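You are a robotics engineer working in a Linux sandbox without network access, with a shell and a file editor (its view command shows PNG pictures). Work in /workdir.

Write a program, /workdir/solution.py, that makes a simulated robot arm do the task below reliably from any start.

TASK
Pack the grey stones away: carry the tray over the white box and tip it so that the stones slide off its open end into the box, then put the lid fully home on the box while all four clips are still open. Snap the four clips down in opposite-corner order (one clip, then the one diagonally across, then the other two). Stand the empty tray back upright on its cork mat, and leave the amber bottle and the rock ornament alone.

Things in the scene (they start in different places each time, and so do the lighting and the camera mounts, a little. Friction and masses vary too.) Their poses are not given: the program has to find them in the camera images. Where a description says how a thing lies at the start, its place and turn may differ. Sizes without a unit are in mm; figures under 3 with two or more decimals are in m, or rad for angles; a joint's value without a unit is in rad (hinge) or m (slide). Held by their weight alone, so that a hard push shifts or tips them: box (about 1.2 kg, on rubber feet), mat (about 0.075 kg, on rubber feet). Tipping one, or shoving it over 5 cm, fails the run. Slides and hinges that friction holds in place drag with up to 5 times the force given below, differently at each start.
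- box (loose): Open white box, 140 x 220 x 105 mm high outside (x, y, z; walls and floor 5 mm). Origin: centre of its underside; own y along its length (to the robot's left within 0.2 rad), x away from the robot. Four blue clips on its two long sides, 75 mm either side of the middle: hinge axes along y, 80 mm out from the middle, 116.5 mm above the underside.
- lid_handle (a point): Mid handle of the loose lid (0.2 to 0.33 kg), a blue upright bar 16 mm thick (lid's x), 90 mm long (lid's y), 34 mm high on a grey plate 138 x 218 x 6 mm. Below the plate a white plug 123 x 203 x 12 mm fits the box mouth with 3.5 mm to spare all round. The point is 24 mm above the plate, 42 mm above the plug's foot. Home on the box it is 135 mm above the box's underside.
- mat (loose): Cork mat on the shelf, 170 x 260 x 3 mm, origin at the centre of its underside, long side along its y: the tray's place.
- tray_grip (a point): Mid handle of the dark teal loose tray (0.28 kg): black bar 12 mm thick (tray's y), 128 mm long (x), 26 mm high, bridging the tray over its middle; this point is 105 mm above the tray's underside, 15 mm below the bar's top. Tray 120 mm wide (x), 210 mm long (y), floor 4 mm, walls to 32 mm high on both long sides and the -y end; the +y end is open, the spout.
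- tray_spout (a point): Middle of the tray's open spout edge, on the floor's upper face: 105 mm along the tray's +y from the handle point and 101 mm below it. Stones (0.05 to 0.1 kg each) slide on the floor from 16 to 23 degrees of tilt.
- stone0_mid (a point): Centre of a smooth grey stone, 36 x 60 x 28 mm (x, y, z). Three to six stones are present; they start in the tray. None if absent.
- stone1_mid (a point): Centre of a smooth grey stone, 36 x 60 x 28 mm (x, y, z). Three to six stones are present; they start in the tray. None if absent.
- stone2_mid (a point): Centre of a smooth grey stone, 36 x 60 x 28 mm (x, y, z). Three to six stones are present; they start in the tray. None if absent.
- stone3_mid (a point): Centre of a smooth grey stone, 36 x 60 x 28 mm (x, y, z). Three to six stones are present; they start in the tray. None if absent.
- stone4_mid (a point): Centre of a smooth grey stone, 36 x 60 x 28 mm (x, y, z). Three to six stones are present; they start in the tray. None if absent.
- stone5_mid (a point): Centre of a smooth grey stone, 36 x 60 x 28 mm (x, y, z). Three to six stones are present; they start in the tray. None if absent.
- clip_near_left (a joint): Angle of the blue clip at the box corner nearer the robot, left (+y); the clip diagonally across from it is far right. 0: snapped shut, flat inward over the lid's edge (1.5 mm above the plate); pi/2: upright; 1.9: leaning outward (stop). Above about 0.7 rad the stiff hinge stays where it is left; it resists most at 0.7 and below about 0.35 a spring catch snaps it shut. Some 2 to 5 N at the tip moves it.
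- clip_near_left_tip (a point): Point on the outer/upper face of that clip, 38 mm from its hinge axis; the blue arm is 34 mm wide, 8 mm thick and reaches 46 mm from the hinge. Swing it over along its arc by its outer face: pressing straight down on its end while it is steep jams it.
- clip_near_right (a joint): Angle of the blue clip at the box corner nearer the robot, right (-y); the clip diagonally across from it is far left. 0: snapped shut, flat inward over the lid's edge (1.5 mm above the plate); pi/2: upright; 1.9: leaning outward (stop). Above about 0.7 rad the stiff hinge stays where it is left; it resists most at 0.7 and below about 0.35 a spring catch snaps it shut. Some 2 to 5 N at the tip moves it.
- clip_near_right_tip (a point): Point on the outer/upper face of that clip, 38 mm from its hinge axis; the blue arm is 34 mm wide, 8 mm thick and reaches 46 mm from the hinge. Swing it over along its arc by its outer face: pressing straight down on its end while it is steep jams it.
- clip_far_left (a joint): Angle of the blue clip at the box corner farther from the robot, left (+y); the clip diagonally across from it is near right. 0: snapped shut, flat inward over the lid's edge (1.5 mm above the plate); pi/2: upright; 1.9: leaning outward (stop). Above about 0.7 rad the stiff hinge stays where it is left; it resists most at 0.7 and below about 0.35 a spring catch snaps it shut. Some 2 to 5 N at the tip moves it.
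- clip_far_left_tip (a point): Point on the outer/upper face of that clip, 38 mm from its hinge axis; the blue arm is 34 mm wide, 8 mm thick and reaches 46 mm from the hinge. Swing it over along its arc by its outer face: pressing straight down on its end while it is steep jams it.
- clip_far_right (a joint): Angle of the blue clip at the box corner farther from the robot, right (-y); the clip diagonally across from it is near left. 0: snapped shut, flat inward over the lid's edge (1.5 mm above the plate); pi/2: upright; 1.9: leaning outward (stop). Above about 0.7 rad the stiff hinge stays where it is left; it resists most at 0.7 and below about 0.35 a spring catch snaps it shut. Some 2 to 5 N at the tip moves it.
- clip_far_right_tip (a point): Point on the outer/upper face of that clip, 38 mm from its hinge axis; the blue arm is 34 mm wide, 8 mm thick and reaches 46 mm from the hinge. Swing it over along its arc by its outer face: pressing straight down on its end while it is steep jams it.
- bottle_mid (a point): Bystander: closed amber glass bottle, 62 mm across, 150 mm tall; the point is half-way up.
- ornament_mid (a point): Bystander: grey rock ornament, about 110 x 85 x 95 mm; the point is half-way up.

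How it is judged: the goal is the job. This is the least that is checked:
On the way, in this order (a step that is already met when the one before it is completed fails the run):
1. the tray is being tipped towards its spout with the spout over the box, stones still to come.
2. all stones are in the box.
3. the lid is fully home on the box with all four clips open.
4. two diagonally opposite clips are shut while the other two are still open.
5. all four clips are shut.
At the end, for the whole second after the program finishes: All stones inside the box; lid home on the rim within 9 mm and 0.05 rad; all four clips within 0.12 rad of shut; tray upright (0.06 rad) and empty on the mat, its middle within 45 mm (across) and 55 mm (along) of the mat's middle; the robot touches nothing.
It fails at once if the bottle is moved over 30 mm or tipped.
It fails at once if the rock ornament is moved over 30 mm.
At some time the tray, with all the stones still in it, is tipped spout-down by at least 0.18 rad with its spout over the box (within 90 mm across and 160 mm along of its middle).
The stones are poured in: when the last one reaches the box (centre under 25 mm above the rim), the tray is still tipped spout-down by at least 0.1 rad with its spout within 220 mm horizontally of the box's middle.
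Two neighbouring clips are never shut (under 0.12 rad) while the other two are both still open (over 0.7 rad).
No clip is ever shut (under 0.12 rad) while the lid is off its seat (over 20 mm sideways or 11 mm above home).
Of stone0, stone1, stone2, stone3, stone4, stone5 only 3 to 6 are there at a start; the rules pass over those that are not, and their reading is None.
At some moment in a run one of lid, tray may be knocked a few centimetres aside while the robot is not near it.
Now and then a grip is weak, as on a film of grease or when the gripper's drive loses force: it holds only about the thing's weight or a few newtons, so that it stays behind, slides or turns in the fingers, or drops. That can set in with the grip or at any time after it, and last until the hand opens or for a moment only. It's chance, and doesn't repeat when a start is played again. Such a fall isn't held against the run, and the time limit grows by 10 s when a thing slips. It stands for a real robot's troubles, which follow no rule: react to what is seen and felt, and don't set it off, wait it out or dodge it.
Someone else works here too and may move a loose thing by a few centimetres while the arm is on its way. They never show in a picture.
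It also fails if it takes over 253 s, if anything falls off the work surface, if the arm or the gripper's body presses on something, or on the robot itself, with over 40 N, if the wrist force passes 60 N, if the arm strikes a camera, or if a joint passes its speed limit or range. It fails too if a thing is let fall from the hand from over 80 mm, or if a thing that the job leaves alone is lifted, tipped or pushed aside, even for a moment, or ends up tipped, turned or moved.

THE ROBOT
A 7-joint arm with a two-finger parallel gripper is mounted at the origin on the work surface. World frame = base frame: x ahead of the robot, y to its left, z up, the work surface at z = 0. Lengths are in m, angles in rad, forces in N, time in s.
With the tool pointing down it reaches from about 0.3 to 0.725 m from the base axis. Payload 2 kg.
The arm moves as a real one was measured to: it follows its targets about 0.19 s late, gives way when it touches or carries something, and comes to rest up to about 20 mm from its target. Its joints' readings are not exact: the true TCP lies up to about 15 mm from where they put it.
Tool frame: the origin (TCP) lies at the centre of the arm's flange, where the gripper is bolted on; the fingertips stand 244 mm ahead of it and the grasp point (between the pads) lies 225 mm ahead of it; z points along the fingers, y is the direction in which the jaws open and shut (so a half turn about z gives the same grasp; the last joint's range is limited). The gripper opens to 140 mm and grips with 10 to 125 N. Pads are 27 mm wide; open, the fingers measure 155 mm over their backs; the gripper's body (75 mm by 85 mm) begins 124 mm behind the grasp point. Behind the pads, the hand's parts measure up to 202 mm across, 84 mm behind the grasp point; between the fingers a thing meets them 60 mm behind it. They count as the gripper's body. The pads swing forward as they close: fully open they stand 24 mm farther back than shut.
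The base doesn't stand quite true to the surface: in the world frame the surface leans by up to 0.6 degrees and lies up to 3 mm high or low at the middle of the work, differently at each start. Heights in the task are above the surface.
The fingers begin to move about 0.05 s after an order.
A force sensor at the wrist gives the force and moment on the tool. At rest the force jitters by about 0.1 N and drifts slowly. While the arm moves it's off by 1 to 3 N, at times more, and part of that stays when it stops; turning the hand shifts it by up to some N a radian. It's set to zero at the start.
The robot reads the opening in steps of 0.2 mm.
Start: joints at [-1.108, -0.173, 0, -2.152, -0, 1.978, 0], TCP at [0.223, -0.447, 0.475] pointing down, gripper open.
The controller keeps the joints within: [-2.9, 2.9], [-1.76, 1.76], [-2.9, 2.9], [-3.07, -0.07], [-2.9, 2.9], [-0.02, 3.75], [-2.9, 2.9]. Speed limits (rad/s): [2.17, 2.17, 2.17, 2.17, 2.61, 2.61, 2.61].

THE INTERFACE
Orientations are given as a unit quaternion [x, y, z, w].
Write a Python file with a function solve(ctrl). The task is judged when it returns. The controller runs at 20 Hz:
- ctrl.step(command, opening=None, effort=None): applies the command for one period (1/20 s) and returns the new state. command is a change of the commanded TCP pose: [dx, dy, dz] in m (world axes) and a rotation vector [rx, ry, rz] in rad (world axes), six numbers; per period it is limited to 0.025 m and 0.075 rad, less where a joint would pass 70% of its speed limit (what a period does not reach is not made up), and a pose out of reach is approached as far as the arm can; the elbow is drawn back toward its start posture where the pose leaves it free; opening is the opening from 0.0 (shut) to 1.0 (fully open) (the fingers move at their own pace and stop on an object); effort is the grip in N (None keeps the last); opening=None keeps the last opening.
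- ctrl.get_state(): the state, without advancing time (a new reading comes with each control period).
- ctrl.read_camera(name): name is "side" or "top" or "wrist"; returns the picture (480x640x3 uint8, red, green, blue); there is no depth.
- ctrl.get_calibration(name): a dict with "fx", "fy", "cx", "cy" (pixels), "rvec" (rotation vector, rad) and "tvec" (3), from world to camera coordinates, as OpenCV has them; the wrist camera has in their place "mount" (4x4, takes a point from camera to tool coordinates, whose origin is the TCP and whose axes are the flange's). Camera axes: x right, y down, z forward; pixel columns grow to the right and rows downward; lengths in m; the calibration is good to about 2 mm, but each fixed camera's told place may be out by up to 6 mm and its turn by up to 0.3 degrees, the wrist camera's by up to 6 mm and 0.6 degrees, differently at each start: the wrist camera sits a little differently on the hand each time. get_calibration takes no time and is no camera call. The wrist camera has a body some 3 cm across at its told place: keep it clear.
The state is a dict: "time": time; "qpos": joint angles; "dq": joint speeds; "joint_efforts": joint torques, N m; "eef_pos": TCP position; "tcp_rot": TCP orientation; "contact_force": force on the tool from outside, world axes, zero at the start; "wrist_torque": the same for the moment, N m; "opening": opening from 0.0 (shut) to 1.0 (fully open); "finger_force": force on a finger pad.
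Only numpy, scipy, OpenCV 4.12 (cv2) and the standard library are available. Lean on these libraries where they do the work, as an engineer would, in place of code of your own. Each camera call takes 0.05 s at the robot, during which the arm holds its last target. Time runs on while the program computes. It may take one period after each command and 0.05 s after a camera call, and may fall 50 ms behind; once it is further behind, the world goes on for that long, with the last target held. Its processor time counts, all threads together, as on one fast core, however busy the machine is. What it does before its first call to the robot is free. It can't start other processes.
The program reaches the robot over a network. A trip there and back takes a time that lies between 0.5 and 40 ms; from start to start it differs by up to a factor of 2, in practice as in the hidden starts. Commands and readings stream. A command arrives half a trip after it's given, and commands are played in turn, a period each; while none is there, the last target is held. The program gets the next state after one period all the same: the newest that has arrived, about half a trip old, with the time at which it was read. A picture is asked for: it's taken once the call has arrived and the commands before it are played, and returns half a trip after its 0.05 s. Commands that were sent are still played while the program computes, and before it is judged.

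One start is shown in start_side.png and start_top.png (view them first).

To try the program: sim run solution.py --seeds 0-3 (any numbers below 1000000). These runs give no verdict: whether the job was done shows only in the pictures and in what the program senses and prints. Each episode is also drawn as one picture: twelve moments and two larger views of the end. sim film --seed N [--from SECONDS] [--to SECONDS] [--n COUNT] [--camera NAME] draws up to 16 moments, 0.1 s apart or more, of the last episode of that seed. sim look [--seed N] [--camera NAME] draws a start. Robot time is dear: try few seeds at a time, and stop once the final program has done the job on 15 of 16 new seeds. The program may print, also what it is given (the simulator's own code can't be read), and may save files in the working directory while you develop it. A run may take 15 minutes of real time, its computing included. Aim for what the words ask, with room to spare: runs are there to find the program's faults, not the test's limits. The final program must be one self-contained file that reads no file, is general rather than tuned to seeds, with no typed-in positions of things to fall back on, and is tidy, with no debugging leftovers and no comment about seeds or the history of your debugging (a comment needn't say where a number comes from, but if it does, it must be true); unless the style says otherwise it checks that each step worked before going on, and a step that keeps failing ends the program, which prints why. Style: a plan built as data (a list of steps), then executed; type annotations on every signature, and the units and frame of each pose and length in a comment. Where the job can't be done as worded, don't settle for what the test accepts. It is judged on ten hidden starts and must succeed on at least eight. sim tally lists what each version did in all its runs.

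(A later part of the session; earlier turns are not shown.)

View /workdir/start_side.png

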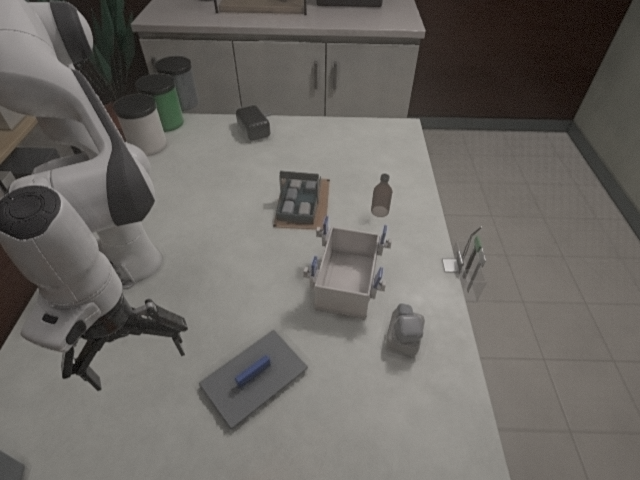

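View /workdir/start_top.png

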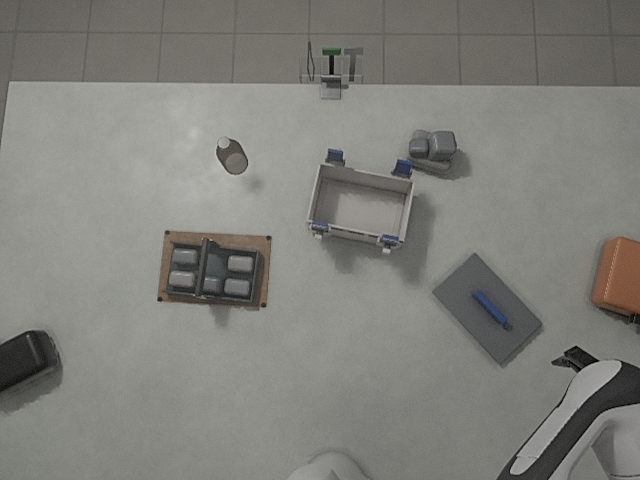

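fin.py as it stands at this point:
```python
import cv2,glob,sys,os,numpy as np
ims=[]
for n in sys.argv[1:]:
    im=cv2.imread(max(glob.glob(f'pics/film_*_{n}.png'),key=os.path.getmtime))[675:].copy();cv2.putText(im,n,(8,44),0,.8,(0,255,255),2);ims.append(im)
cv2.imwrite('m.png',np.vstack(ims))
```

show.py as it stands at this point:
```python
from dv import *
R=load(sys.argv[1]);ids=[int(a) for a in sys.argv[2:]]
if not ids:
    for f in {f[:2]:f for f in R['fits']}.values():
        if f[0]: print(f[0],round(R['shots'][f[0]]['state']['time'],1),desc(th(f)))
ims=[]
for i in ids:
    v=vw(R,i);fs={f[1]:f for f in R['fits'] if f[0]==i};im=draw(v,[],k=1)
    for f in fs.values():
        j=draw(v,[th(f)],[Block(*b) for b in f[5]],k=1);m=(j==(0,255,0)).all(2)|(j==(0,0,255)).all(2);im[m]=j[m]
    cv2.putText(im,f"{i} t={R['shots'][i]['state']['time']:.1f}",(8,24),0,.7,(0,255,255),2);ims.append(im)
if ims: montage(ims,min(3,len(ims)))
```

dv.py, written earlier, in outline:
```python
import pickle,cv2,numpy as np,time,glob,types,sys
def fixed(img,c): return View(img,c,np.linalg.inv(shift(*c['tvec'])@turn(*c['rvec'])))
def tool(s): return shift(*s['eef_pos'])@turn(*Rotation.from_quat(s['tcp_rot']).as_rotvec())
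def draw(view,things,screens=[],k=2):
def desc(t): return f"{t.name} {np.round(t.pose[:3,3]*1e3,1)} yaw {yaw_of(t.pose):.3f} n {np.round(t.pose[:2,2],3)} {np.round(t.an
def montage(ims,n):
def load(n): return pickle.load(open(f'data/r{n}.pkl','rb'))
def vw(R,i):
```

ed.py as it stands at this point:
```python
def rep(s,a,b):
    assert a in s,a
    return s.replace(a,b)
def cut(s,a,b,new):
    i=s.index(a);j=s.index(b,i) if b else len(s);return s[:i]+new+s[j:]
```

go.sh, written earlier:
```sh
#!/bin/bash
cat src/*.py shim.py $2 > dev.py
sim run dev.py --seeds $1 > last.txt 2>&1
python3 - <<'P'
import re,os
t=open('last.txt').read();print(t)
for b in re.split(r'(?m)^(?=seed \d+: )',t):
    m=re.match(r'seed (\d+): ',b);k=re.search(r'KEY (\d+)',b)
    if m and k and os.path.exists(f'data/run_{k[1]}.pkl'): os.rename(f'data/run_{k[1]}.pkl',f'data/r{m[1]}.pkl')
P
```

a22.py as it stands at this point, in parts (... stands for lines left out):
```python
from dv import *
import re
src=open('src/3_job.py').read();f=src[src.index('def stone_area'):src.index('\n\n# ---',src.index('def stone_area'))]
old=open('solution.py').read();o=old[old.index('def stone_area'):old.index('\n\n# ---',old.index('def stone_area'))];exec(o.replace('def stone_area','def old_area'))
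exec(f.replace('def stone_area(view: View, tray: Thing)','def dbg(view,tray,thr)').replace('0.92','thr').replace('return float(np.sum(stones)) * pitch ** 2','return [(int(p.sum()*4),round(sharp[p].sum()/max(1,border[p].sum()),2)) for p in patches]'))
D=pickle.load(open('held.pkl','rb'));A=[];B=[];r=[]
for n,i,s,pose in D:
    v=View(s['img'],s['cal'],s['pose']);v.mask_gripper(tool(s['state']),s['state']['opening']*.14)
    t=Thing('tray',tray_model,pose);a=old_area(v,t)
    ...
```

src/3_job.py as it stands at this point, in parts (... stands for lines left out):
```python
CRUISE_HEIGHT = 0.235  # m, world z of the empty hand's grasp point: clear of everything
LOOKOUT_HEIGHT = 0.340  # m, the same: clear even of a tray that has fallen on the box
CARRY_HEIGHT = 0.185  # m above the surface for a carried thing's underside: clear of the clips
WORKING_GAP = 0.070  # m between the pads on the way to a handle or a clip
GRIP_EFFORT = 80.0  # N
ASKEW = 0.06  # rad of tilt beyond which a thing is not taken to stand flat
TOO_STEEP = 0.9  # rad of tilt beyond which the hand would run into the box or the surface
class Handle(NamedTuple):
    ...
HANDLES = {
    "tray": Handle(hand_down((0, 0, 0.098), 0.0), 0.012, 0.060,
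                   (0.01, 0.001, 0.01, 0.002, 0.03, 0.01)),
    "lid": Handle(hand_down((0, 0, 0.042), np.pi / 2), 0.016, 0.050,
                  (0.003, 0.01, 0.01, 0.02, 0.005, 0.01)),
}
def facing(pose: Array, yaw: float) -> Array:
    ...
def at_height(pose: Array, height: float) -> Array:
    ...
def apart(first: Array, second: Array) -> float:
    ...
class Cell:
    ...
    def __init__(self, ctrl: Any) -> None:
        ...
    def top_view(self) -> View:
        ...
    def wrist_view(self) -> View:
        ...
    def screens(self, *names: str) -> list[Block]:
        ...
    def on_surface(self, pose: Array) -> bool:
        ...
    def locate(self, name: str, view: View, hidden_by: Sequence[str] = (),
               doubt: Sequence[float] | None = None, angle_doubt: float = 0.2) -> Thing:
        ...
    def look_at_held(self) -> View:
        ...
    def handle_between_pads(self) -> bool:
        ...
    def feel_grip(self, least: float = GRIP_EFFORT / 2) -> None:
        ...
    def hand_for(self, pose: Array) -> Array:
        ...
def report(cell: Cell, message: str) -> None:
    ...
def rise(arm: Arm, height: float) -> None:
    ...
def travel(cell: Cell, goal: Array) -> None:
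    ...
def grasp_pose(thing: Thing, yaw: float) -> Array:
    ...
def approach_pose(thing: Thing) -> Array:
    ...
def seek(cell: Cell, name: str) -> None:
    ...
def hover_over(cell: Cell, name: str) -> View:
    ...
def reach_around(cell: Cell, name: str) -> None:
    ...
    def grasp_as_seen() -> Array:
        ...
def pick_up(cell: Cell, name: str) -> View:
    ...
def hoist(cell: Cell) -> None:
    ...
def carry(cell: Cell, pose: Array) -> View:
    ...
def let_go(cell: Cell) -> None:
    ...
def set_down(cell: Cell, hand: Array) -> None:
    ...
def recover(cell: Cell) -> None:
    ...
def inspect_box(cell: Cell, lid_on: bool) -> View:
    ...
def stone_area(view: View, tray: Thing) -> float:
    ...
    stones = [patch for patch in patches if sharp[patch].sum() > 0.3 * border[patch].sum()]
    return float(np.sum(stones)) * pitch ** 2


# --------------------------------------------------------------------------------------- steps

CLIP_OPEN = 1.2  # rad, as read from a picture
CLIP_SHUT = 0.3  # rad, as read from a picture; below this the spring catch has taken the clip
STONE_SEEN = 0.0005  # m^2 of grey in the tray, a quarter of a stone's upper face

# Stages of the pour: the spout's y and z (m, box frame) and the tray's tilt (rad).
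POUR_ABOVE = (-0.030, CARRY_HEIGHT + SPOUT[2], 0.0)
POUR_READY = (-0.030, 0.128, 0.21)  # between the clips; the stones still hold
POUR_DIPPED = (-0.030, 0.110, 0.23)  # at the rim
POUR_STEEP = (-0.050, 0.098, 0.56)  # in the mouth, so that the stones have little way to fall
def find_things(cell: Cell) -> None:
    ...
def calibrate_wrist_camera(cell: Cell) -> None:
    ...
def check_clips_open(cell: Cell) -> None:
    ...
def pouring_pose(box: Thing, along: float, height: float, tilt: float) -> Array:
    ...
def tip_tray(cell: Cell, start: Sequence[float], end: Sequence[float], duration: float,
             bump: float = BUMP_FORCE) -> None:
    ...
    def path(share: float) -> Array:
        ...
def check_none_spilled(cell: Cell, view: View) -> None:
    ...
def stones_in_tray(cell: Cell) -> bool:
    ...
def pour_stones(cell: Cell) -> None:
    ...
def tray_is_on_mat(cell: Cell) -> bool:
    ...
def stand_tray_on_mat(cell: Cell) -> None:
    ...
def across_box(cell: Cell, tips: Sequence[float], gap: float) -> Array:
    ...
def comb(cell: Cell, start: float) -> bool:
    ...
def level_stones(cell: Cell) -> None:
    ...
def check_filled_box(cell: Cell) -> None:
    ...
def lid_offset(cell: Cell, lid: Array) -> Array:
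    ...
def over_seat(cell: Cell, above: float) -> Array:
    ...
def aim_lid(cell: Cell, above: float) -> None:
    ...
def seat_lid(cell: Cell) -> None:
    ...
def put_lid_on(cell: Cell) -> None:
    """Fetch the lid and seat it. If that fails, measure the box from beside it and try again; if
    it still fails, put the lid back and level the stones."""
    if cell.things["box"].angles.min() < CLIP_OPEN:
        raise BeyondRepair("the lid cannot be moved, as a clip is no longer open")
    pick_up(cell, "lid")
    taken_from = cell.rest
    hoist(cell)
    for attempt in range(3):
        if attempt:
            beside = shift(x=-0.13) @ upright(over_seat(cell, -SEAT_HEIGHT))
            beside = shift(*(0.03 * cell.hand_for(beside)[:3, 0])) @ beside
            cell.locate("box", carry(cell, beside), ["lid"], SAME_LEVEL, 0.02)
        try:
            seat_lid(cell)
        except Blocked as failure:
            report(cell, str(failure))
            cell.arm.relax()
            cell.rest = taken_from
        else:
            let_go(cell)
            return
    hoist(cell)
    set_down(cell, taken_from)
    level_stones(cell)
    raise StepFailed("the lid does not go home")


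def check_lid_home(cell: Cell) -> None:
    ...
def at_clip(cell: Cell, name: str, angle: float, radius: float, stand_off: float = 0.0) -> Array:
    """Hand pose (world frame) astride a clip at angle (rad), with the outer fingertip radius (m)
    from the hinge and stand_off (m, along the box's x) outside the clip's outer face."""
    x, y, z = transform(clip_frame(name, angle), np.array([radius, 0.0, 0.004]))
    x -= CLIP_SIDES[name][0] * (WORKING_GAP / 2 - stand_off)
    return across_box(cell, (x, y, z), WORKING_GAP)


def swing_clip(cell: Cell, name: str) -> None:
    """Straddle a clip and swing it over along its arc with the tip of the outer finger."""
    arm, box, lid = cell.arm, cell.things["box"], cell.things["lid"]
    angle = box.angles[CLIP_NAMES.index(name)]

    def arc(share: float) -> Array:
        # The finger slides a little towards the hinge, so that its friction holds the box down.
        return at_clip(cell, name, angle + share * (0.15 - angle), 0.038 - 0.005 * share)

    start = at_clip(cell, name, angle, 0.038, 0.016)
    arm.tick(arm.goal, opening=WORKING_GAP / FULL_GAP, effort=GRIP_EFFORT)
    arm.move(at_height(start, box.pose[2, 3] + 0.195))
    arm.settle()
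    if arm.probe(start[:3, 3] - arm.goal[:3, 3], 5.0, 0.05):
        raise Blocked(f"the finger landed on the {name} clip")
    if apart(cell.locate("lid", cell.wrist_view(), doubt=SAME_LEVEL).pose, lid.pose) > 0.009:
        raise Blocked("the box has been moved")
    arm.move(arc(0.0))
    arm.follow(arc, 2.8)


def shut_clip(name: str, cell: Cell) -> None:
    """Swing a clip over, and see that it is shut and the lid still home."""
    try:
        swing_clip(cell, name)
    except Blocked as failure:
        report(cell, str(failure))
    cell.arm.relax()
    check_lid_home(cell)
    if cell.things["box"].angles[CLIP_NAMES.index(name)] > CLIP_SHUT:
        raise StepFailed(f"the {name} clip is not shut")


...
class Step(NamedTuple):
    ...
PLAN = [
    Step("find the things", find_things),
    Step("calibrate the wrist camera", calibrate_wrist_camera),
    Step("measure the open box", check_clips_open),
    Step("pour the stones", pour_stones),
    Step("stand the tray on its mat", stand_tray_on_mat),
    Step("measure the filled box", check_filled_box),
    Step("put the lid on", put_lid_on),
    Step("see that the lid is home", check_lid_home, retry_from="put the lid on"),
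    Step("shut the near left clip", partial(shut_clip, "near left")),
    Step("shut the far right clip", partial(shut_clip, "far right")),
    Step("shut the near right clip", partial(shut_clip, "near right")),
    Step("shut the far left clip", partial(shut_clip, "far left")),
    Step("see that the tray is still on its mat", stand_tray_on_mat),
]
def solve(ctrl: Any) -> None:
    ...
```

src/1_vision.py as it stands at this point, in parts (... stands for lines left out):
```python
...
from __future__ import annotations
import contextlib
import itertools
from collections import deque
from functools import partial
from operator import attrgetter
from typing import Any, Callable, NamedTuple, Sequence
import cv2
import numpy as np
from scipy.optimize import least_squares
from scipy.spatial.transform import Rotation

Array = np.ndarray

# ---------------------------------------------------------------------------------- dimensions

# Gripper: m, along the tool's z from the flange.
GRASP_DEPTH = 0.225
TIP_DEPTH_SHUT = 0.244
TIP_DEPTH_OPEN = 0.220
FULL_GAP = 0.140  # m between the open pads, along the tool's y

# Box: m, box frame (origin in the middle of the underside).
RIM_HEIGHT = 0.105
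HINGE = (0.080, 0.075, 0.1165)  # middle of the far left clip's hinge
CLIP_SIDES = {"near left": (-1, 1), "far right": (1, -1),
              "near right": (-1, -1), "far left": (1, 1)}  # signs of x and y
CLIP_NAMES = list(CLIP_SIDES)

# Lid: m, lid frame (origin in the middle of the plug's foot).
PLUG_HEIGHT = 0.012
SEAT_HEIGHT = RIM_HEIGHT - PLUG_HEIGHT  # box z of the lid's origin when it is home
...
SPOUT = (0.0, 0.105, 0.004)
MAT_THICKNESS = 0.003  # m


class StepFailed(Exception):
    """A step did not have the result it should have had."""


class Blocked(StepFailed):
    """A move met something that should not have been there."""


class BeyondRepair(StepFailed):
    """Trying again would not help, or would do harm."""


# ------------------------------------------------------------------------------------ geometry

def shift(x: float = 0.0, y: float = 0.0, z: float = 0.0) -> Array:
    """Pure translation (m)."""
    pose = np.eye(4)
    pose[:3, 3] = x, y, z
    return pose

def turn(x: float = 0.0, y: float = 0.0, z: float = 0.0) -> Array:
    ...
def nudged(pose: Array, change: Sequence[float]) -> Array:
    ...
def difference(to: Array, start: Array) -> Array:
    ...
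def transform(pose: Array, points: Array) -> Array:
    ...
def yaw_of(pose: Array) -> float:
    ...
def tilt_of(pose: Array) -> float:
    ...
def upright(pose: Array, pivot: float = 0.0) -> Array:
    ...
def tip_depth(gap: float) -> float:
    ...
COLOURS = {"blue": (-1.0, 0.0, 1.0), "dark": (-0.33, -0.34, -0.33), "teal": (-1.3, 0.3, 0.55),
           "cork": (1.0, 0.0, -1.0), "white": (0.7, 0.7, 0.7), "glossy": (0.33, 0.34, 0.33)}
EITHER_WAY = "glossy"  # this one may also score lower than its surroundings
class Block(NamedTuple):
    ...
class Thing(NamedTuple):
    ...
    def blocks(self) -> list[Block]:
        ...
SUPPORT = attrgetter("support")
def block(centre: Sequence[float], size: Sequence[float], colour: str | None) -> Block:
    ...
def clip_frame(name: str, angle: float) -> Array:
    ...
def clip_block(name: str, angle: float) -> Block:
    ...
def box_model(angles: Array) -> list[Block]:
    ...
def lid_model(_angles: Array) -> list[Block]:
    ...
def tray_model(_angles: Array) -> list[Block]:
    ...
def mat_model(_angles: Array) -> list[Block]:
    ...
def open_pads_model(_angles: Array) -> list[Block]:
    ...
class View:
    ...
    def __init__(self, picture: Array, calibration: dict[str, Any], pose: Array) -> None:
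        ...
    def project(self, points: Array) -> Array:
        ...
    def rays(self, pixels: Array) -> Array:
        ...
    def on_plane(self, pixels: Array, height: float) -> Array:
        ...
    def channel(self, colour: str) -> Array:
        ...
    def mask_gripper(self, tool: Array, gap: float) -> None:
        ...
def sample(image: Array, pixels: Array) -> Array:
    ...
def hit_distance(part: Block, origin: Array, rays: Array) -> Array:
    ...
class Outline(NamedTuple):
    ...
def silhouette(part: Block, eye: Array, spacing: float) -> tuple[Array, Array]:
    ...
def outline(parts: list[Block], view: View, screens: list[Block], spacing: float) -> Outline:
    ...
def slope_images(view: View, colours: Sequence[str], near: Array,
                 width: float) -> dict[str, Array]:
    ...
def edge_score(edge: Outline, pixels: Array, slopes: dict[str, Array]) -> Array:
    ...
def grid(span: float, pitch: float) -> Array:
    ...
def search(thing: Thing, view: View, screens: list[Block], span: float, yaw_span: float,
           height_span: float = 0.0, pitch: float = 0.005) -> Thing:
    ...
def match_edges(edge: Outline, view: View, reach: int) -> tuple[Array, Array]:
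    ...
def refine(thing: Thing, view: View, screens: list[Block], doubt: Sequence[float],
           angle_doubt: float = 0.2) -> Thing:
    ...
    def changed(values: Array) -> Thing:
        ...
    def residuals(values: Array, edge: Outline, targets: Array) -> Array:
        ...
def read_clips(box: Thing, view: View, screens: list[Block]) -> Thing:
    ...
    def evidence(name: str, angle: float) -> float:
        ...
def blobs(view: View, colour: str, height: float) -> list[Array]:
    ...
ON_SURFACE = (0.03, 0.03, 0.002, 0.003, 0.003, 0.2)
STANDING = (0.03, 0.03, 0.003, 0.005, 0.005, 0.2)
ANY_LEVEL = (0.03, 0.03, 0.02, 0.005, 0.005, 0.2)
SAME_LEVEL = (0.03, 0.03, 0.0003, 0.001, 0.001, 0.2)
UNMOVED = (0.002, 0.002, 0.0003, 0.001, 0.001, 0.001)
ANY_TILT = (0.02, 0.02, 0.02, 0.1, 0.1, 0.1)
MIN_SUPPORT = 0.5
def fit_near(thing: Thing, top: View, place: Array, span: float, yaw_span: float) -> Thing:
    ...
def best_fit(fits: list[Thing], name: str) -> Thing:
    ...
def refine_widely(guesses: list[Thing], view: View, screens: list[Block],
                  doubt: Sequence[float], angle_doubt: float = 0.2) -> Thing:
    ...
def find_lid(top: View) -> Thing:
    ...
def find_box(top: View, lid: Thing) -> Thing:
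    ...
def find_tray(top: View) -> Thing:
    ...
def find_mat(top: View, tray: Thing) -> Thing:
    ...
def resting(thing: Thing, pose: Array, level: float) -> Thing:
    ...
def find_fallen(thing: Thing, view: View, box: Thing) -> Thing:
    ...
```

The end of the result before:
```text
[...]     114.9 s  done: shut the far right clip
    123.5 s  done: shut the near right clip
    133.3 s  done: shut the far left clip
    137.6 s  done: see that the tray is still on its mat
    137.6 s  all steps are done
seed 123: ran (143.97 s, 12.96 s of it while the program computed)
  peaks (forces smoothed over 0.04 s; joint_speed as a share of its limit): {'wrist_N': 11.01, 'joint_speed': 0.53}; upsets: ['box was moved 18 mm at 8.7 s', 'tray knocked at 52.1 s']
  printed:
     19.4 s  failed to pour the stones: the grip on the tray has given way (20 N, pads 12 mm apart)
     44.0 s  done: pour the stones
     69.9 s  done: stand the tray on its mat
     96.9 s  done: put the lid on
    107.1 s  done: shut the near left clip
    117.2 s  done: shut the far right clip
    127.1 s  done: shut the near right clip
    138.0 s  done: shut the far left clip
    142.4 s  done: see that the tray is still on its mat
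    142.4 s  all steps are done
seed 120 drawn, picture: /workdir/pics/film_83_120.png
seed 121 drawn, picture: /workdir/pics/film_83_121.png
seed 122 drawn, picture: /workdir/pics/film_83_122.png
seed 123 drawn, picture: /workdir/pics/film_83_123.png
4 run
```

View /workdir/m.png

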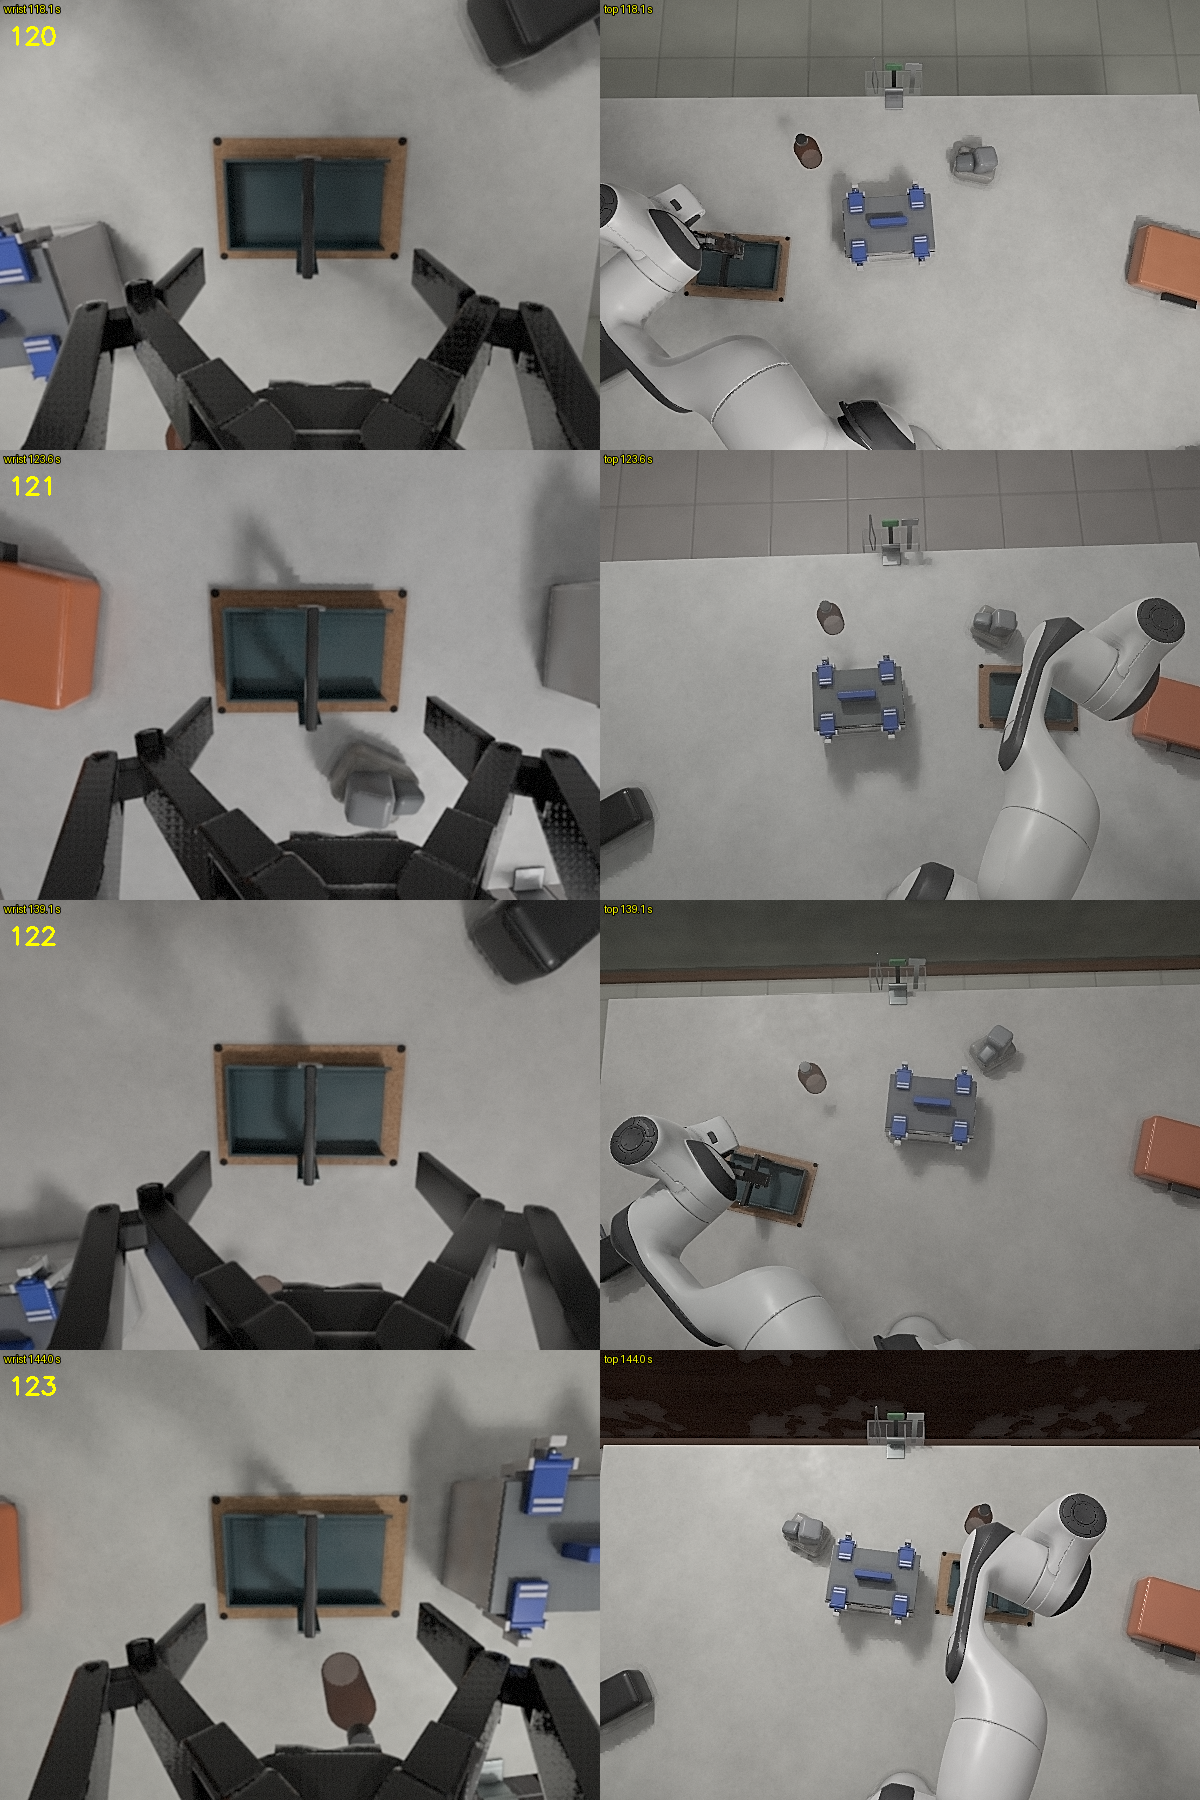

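```bash
cd /workdir && sim run solution.py --seeds 124-127 | grep -v "done: \(find\|calib\|measure\|see that the lid\)"; python3 fin.py 124 125 126 127
```

View /workdir/m.png

```text
seed 124: ran (135.89 s, 10.59 s of it while the program computed)
  peaks (forces smoothed over 0.04 s; joint_speed as a share of its limit): {'wrist_N': 8.9, 'joint_speed': 0.53}; upsets: ['tray knocked at 45.7 s']
  printed:
     36.5 s  done: pour the stones
     65.2 s  done: stand the tray on its mat
     91.0 s  done: put the lid on
    101.1 s  done: shut the near left clip
    110.8 s  done: shut the far right clip
    120.6 s  done: shut the near right clip
    130.5 s  done: shut the far left clip
    134.4 s  done: see that the tray is still on its mat
    134.4 s  all steps are done
seed 125: ran (212.04 s, 17.51 s of it while the program computed)
  peaks (forces smoothed over 0.04 s; joint_speed as a share of its limit): {'wrist_N': 10.01, 'joint_speed': 0.53}; upsets: ['box was moved 32 mm at 7.9 s']
  printed:
     19.0 s  failed to pour the stones: the grip on the tray has given way (39 N, pads 10 mm apart)
     54.0 s  done: pour the stones
     63.5 s  done: stand the tray on its mat
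     91.7 s  the plug does not enter the box
    106.8 s  the plug does not enter the box
    122.7 s  the plug does not enter the box
    144.3 s  failed to put the lid on: the lid does not go home
    167.9 s  done: put the lid on
    178.0 s  done: shut the near left clip
    187.8 s  done: shut the far right clip
    197.5 s  done: shut the near right clip
    206.7 s  done: shut the far left clip
    210.5 s  done: see that the tray is still on its mat
    210.5 s  all steps are done
seed 126: ran (115.43 s, 10.07 s of it while the program computed)
  peaks (forces smoothed over 0.04 s; joint_speed as a share of its limit): {'wrist_N': 8.34, 'joint_speed': 0.54}; upsets: ['box was moved 18 mm at 9.4 s', 'lid knocked at 21.3 s']
  printed:
     35.1 s  done: pour the stones
     44.6 s  done: stand the tray on its mat
     71.5 s  done: put the lid on
     81.4 s  done: shut the near left clip
     91.2 s  done: shut the far right clip
    100.8 s  done: shut the near right clip
    110.4 s  done: shut the far left clip
    113.9 s  done: see that the tray is still on its mat
    113.9 s  all steps are done
seed 127: ran (145.49 s, 10.78 s of it while the program computed)
  peaks (forces smoothed over 0.04 s; joint_speed as a share of its limit): {'wrist_N': 11.87, 'joint_speed': 0.54}; upsets: ['tray knocked at 42.3 s']
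  printed:
     33.8 s  done: pour the stones
     60.4 s  done: stand the tray on its mat
     88.7 s  done: put the lid on
     98.7 s  done: shut the near left clip
    108.8 s  failed to shut the far right clip: the far right clip is not shut
    119.9 s  failed to shut the far right clip: the far right clip is not shut
    131.3 s  failed to shut the far right clip: the far right clip is not shut
    142.5 s  failed to shut the far right clip: the far right clip is not shut
    144.2 s  GIVING UP, could not shut the far right clip: the far right clip is not shut
seed 124 drawn, picture: /workdir/pics/film_87_124.png
seed 125 drawn, picture: /workdir/pics/film_87_125.png
seed 126 drawn, picture: /workdir/pics/film_87_126.png
seed 127 drawn, picture: /workdir/pics/film_87_127.png
4 run
```

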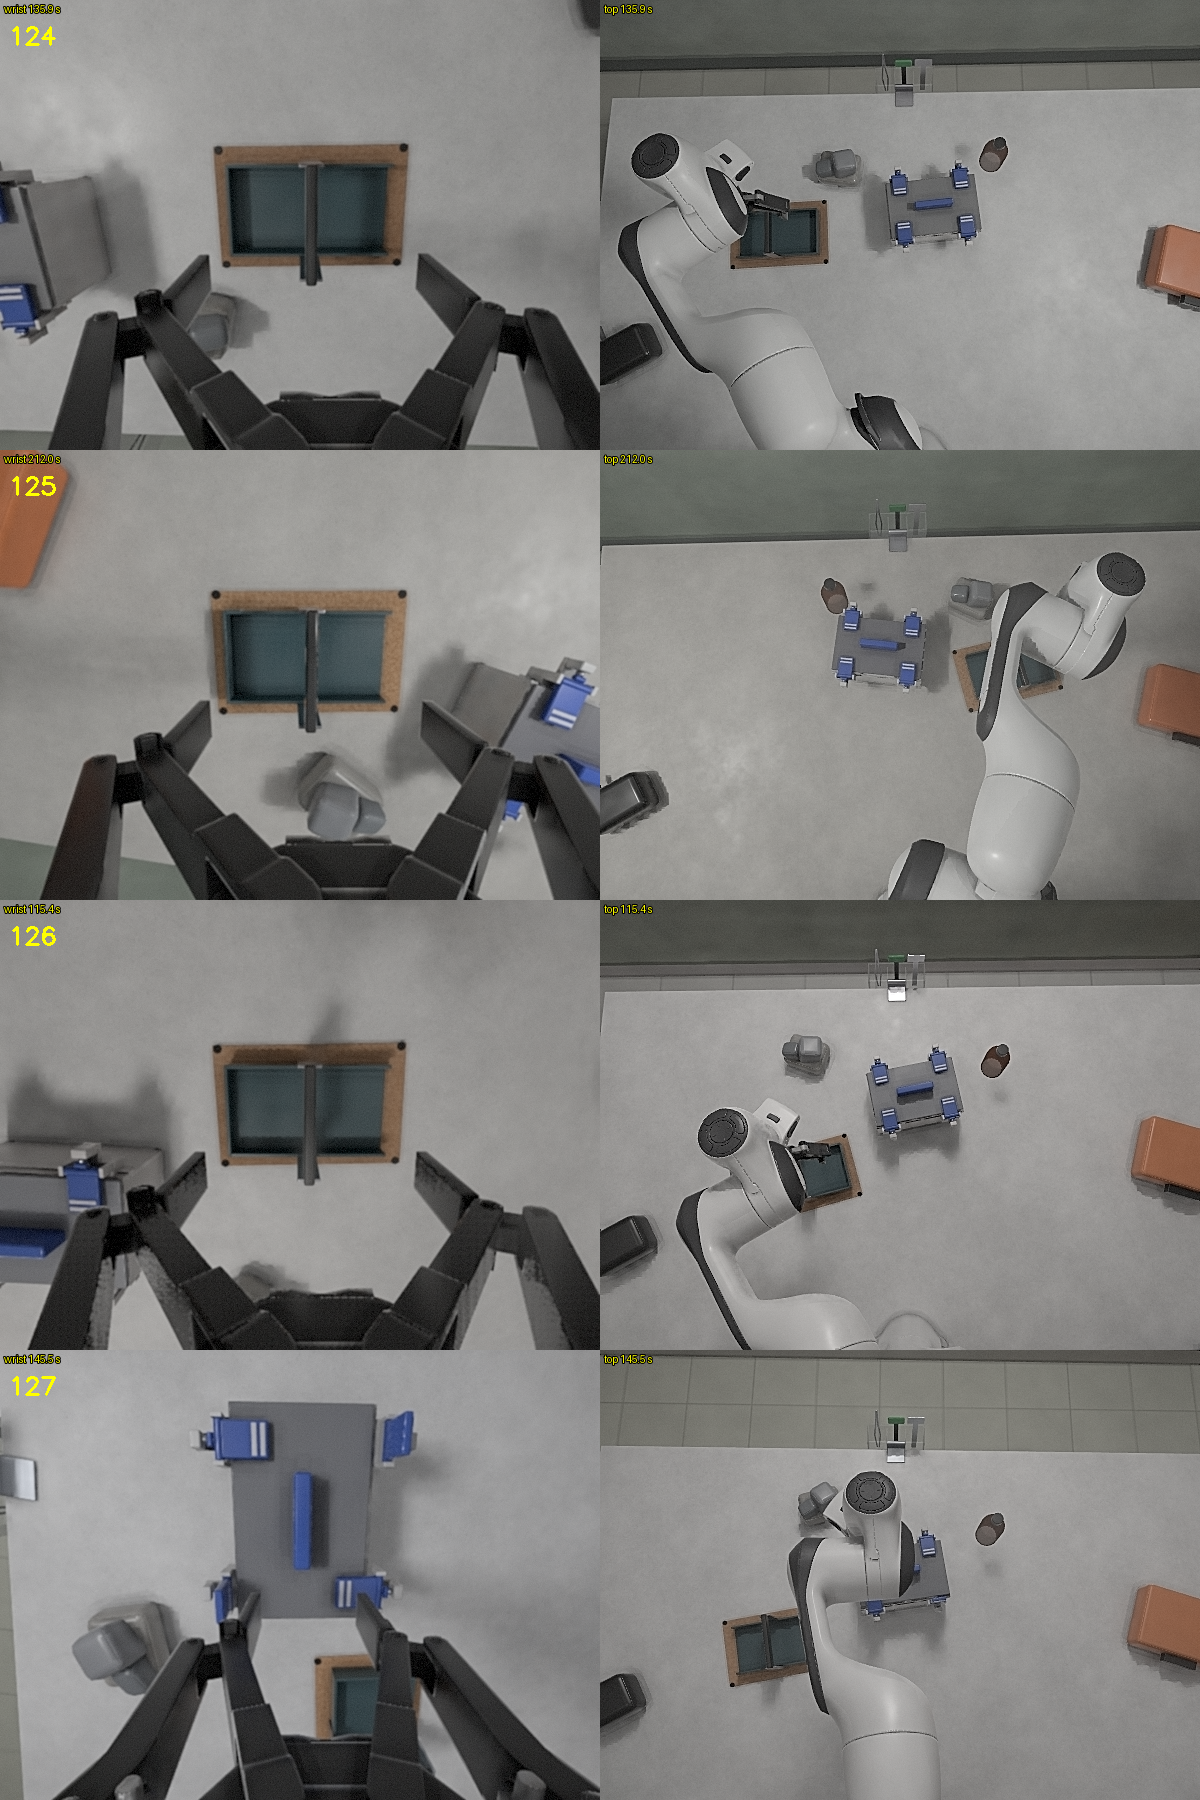

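```bash
cd /workdir && echo 'PLAN[:]=PLAN[:3]+PLAN[5:9]+[PLAN[9]._replace(tries=1)]' > c.py; sim film --seed 125 --from 48 --to 53 --n 12 --camera wrist;  sim film --seed 125 --from 130 --to 145 --n 12 --camera wrist; ./go.sh 127 c.py; python3 show.py 127 | tail -12
```

```text
picture: /workdir/pics/part_10_125.png
picture: /workdir/pics/part_11_125.png
seed 127: ran (60.21 s, 5.41 s of it while the program computed)
  peaks (forces smoothed over 0.04 s; joint_speed as a share of its limit): {'wrist_N': 11.15, 'joint_speed': 0.46}; upsets: ['tray knocked at 26.7 s']
  printed:
      0.0 s  done: find the things
      7.3 s  done: calibrate the wrist camera
      8.9 s  done: measure the open box
     14.3 s  done: measure the filled box
     38.1 s  done: put the lid on
     39.5 s  done: see that the lid is home
     48.2 s  done: shut the near left clip
     58.2 s  done: shut the far right clip
     58.2 s  all steps are done
    KEY 49598
seed 127 drawn, picture: /workdir/pics/film_88_127.png
1 run

8 30.6 lid [574.5  -6.6 163.3] yaw 0.142 n [0.    0.013] [] s=0.88
8 30.6 box [576.8  -6.6   6.7] yaw 0.140 n [-0.006  0.008] [1.5  1.6  1.65 1.53] s=0.81
9 33.9 lid [575.5  -5.8 140. ] yaw 0.142 n [-0.007  0.007] [] s=0.89
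9 33.9 box [576.3  -6.1   6.6] yaw 0.140 n [-0.006  0.008] [1.5  1.6  1.65 1.53] s=0.82
10 39.5 lid [576.6  -7.2  99.8] yaw 0.131 n [-0.006  0.008] [] s=0.88
10 39.5 box [575.8  -7.3   6.5] yaw 0.138 n [-0.006  0.008] [1.5  1.61 1.65 1.53] s=0.85
11 42.3 lid [577.1  -4.6 100.7] yaw 0.129 n [-0.005  0.029] [] s=0.74
12 48.2 lid [576.8  -7.1  99.6] yaw 0.130 n [-0.006  0.008] [] s=0.88
12 48.2 box [575.6  -7.    6.5] yaw 0.141 n [-0.007  0.008] [0.07 1.61 1.64 1.54] s=0.84
13 51.7 lid [577.5  -6.6 100.7] yaw 0.142 n [-0.006  0.031] [] s=0.82
14 58.2 lid [576.9  -7.3 100.1] yaw 0.128 n [-0.007  0.008] [] s=0.89
14 58.2 box [575.6  -6.8   7. ] yaw 0.142 n [-0.007  0.008] [0.02 0.07 1.64 1.54] s=0.80
```

```bash
cd /workdir && python3 - <<'P'
from dv import *
R=load(127);F={f[:2]:f for f in R['fits']};v=vw(R,14);B=th(F[14,'box']);L=th(F[14,'lid'])
S=[p._replace(half=p.half+(.005,.005,0)) for p in L.blocks()]
a=draw(v,[B],S,k=4)[160:660,700:1900]
b=cv2.cvtColor(cv2.resize(np.clip(v.channel('blue')*2,0,255).astype(np.uint8),None,fx=4,fy=4),cv2.COLOR_GRAY2BGR)[160:660,700:1900]
cv2.imwrite('m.png',np.vstack([a,b]))
sl=slope_images(v,['blue'],B.pose[:3,3],.002)
for an in np.arange(0,1.95,.1):
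    p=clip_block('far right',an);e=outline([p._replace(frame=B.pose@p.frame)],v,S,.004)
    g=B._replace(angles=np.array([0,an,1.64,1.54]));r=refine(g,v,S,SAME_LEVEL)
    print(round(an,1),edge_score(e,v.project(e.points)[None],sl)[0].round(3),r.angles.round(2),round(r.support,3))
P
```

View /workdir/m.png

View /workdir/pics/part_10_125.png

View /workdir/pics/part_11_125.png

```text
0.0 0.524 [ 0.02 -0.    1.64  1.54] 0.788
0.1 0.546 [0.02 0.07 1.64 1.54] 0.798
0.2 0.54 [0.03 0.12 1.64 1.54] 0.809
0.3 0.509 [0.03 0.35 1.66 1.54] 0.805
0.4 0.484 [0.02 0.37 1.66 1.54] 0.803
0.5 0.475 [0.02 0.4  1.66 1.54] 0.804
0.6 0.457 [0.02 0.5  1.66 1.54] 0.807
0.7 0.423 [0.02 0.82 1.66 1.54] 0.793
0.8 0.47 [0.02 0.82 1.66 1.54] 0.792
0.9 0.451 [0.02 0.82 1.66 1.54] 0.798
1.0 0.375 [0.01 0.82 1.66 1.54] 0.792
1.1 0.36 [0.02 0.82 1.66 1.54] 0.797
1.2 0.341 [0.03 1.17 1.66 1.54] 0.746
1.3 0.281 [0.03 1.37 1.66 1.54] 0.784
1.4 0.341 [0.03 1.37 1.66 1.54] 0.783
1.5 0.28 [0.03 1.5  1.65 1.54] 0.734
1.6 0.185 [0.03 1.5  1.65 1.54] 0.734
1.7 0.129 [0.03 1.5  1.65 1.54] 0.734
1.8 0.095 [0.02 1.5  1.65 1.54] 0.715
1.9 0.077 [0.03 1.57 1.65 1.54] 0.696
```

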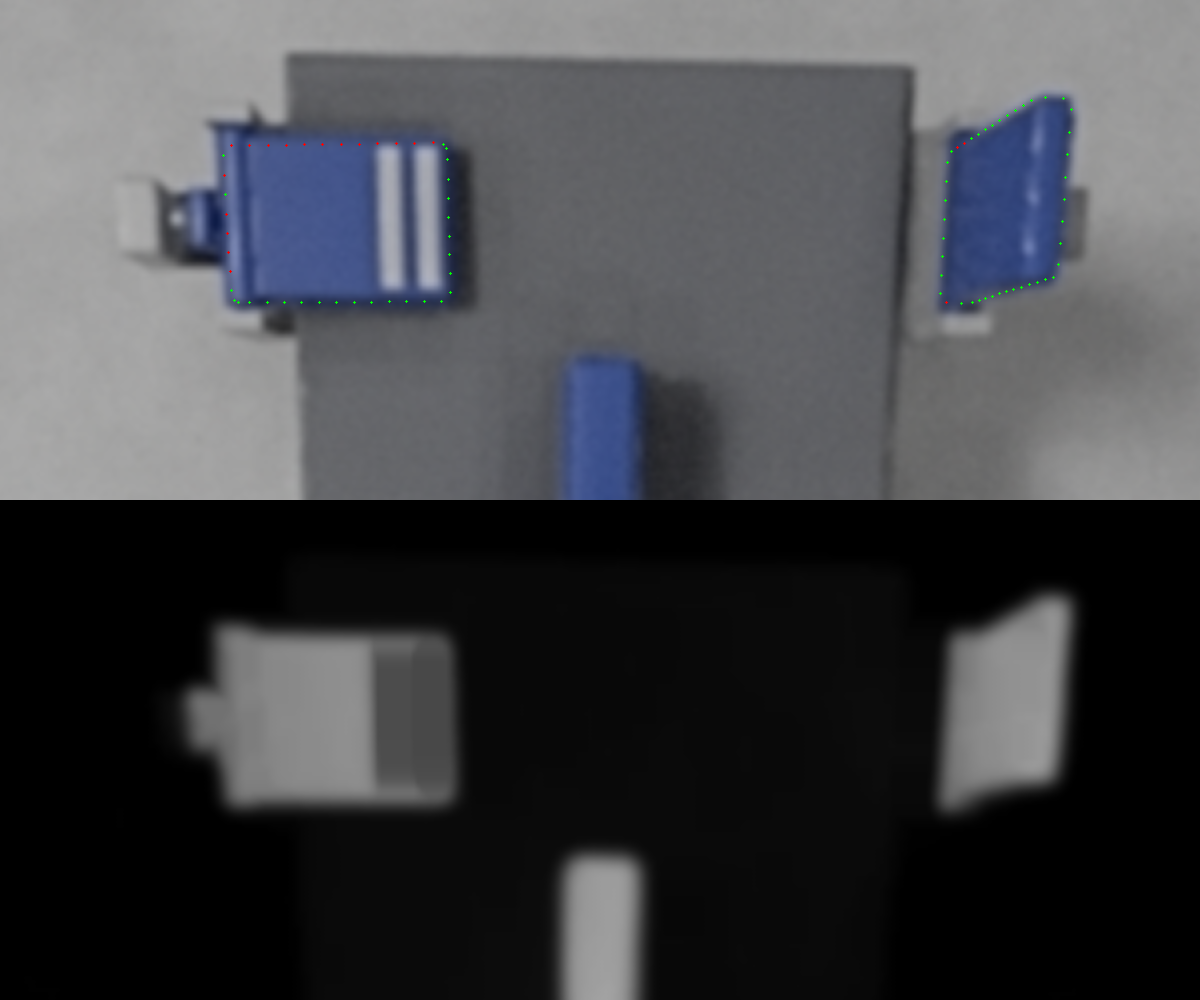

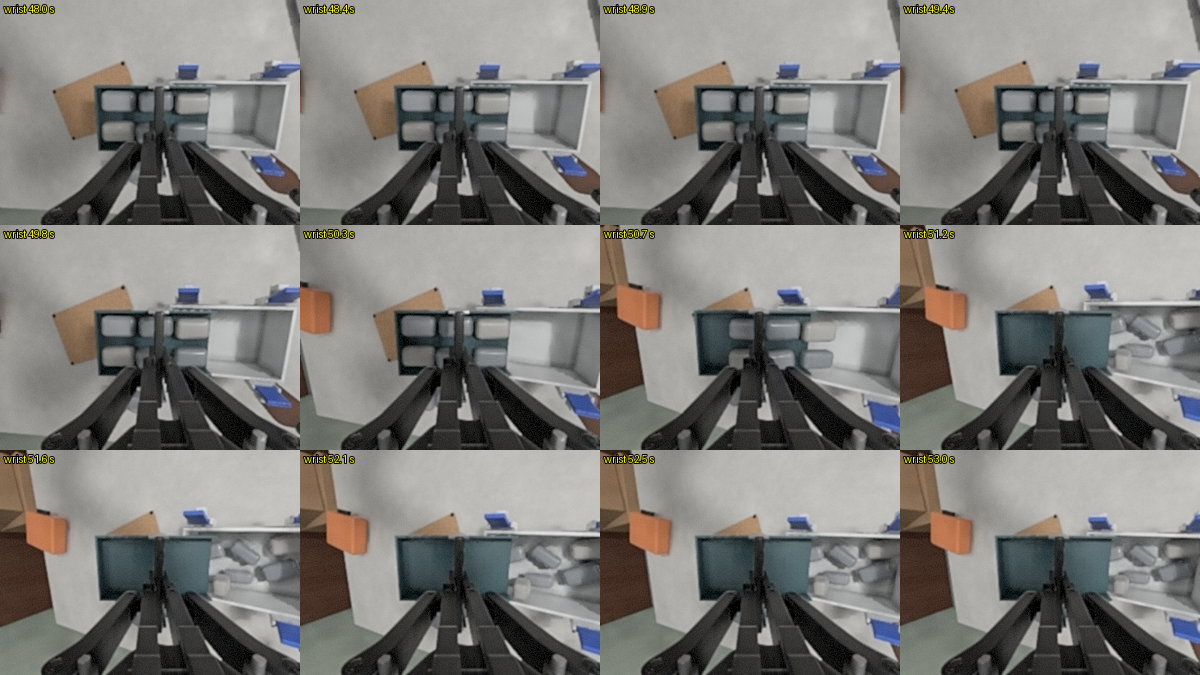

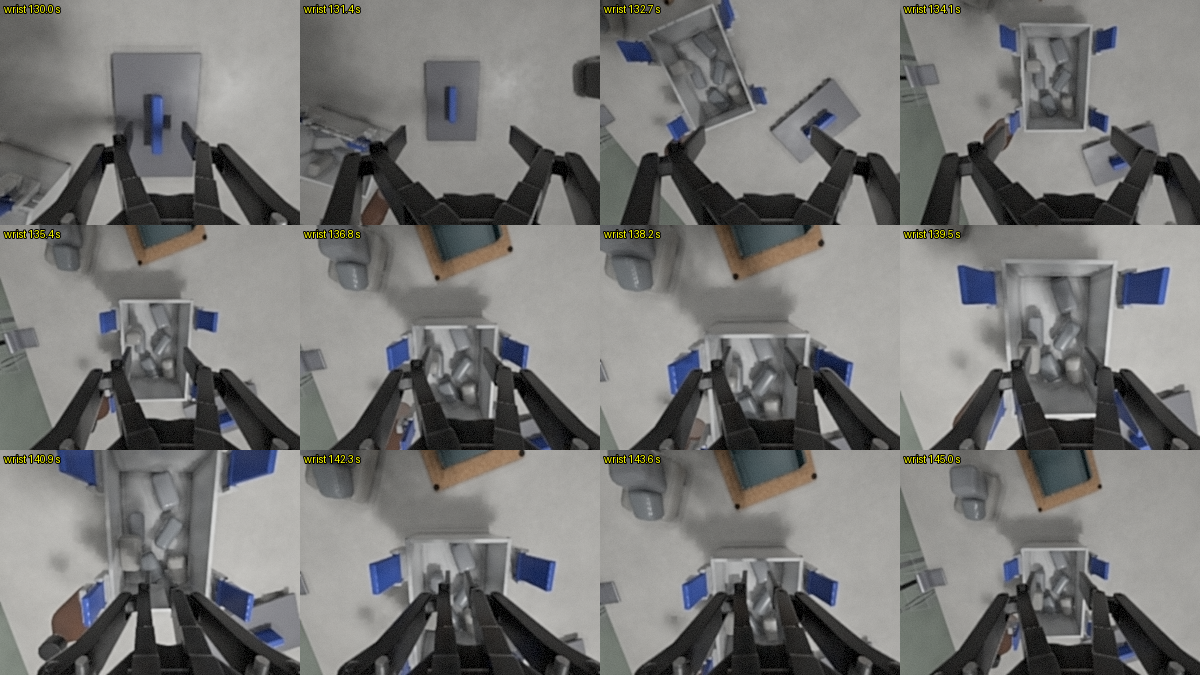

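```bash
cd /workdir && python3 - <<'P'
from ed import *
p='src/3_job.py';s=open(p).read()
s=rep(s,"""CLIP_SHUT = 0.3  # rad, as read from a picture; below this the spring catch has taken the clip
""","""CLIP_SWUNG = 1.0  # rad, as read from a picture; smaller angles look much alike from above
CLIP_SHUT = 0.25  # rad, as felt; below this the spring catch has taken the clip
""")
s=rep(s,"""    angle = box.angles[CLIP_NAMES.index(name)]

""","""    angle = max(box.angles[CLIP_NAMES.index(name)], CLIP_SWUNG)

""")
s=cut(s,"def shut_clip(","\n\n# -----------",'''def press_clip(cell: Cell) -> float:
    """Press the clip just swung onto its stop; gives its angle (rad) by the fingertips' height."""
    arm = cell.arm
    arm.pause(LAG_PERIODS * PERIOD)
    if not arm.probe((0, 0, -0.04), 5.0, 0.025):
        raise Blocked("there is no clip under the finger")
    tips = np.linalg.inv(cell.things["box"].pose) @ arm.tool() @ shift(z=tip_depth(WORKING_GAP))
    return float(np.arctan2(tips[2, 3] - HINGE[2] - CLIP_FACE, PUSH_RADII[1]))


def shut_clip(name: str, cell: Cell) -> None:
    """Swing a clip over, feel that it lies flat, and see that it stays so and the lid is home."""
    flat = False
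    try:
        swing_clip(cell, name)
        flat = press_clip(cell) < CLIP_SHUT
    except Blocked as failure:
        report(cell, str(failure))
    cell.arm.relax()
    check_lid_home(cell)
    if not flat or cell.things["box"].angles[CLIP_NAMES.index(name)] > CLIP_SWUNG:
        raise StepFailed(f"the {name} clip is not shut")
''')
s=rep(s,"""STONE_SEEN =""","""PUSH_RADII = (0.038, 0.033)  # m from the hinge to the finger at the start and end of a swing
STONE_SEEN =""")
s=rep(s,"np.array([radius, 0.0, 0.004])","np.array([radius, 0.0, CLIP_FACE])")
s=rep(s,"""        return at_clip(cell, name, angle + share * (0.15 - angle), 0.038 - 0.005 * share)
""","""        radius = np.interp(share, (0, 1), PUSH_RADII)
        return at_clip(cell, name, angle + share * (0.15 - angle), radius)
""")
s=rep(s,"angle, 0.038, 0.016)","angle, PUSH_RADII[0], 0.016)")
s=rep(s,"""    for attempt in range(3):
        if attempt:""","""    for attempt in range(2):
        if attempt:""")
open(p,'w').write(s)
p='src/1_vision.py';s=open(p).read()
s=rep(s,"""CLIP_SIDES = {""","""CLIP_FACE = 0.004  # from a clip's middle plane to its outer face
CLIP_SIDES = {""")
s=rep(s,'"""A move met something that should not have been there."""','"""A move did not meet what it should have, or met something else."""')
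open(p,'w').write(s)
P
cat > c.py <<'P'
PLAN[:]=PLAN[:3]+PLAN[5:12]
_pc=press_clip
def press_clip(c):
    t=c.arm.state['time'];a=_pc(c);print('felt',round(a,3),round(t,1),round(c.arm.state['time']-t,2));return a
P
./go.sh 127 c.py; ./go.sh 114 c.py; python3 show.py 127 | grep box | tail -5; python3 show.py 114 | grep box | tail -5
```

```text
seed 127: ran (83.74 s, 7.2 s of it while the program computed)
  peaks (forces smoothed over 0.04 s; joint_speed as a share of its limit): {'wrist_N': 17.39, 'joint_speed': 0.46}; upsets: ['tray knocked at 26.7 s']
  printed:
      0.0 s  done: find the things
      7.2 s  done: calibrate the wrist camera
      8.8 s  done: measure the open box
     14.2 s  done: measure the filled box
     38.0 s  done: put the lid on
     39.3 s  done: see that the lid is home
    felt -0.002 45.7 0.7
     48.6 s  done: shut the near left clip
    felt -0.001 55.7 0.9
     59.5 s  done: shut the far right clip
    felt -0.016 66.5 0.6
     70.0 s  done: shut the near right clip
    felt 0.025 78.4 0.9
     81.6 s  done: shut the far left clip
     81.6 s  all steps are done
    KEY 49598
seed 127 drawn, picture: /workdir/pics/film_89_127.png
1 run

seed 114: ran (79.53 s, 7.56 s of it while the program computed)
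  peaks (forces smoothed over 0.04 s; joint_speed as a share of its limit): {'wrist_N': 17.83, 'joint_speed': 0.35}; upsets: ['lid knocked at 8.0 s']
  printed:
      0.0 s  done: find the things
      8.4 s  done: calibrate the wrist camera
      9.8 s  done: measure the open box
     11.3 s  done: measure the filled box
     34.6 s  done: put the lid on
     36.0 s  done: see that the lid is home
    felt -0.007 42.6 0.55
     46.1 s  done: shut the near left clip
    felt 0.01 54.1 0.9
     57.3 s  done: shut the far right clip
    felt -0.01 63.7 0.65
     66.7 s  done: shut the near right clip
    felt 0.047 73.7 0.9
     77.6 s  done: shut the far left clip
     77.6 s  all steps are done
    KEY 69345
seed 114 drawn, picture: /workdir/pics/film_90_114.png
1 run

10 39.3 box [575.9  -7.3   6.5] yaw 0.139 n [-0.008  0.008] [1.5  1.61 1.64 1.54] s=0.87
12 48.6 box [576.   -7.1   6.5] yaw 0.141 n [-0.008  0.008] [0.02 1.6  1.64 1.54] s=0.84
14 59.5 box [574.7  -6.9   6.5] yaw 0.139 n [-0.007  0.009] [-0.02  0.83  1.66  1.55] s=0.79
16 70.0 box [574.9  -6.7   7.1] yaw 0.140 n [-0.007  0.009] [-0.02  0.81  0.12  1.54] s=0.75
18 81.6 box [575.1  -6.5   7.1] yaw 0.138 n [-0.007  0.009] [-0.02  0.81  0.14  0.03] s=0.75
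10 36.0 box [518.1  10.3   5.7] yaw 0.060 n [-0.003  0.013] [1.49 1.74 1.66 1.79] s=0.89
12 46.1 box [518.   10.2   5.8] yaw 0.063 n [-0.003  0.013] [0.05 1.74 1.66 1.8 ] s=0.92
14 57.3 box [517.5  10.1   5.7] yaw 0.062 n [-0.004  0.013] [0.04 0.03 1.66 1.8 ] s=0.88
16 66.7 box [517.9   9.8   5.8] yaw 0.063 n [-0.004  0.014] [0.05 0.06 0.05 1.8 ] s=0.85
18 77.6 box [517.9   9.8   6. ] yaw 0.061 n [-0.004  0.014] [0.07 0.03 0.05 0.06] s=0.84
```

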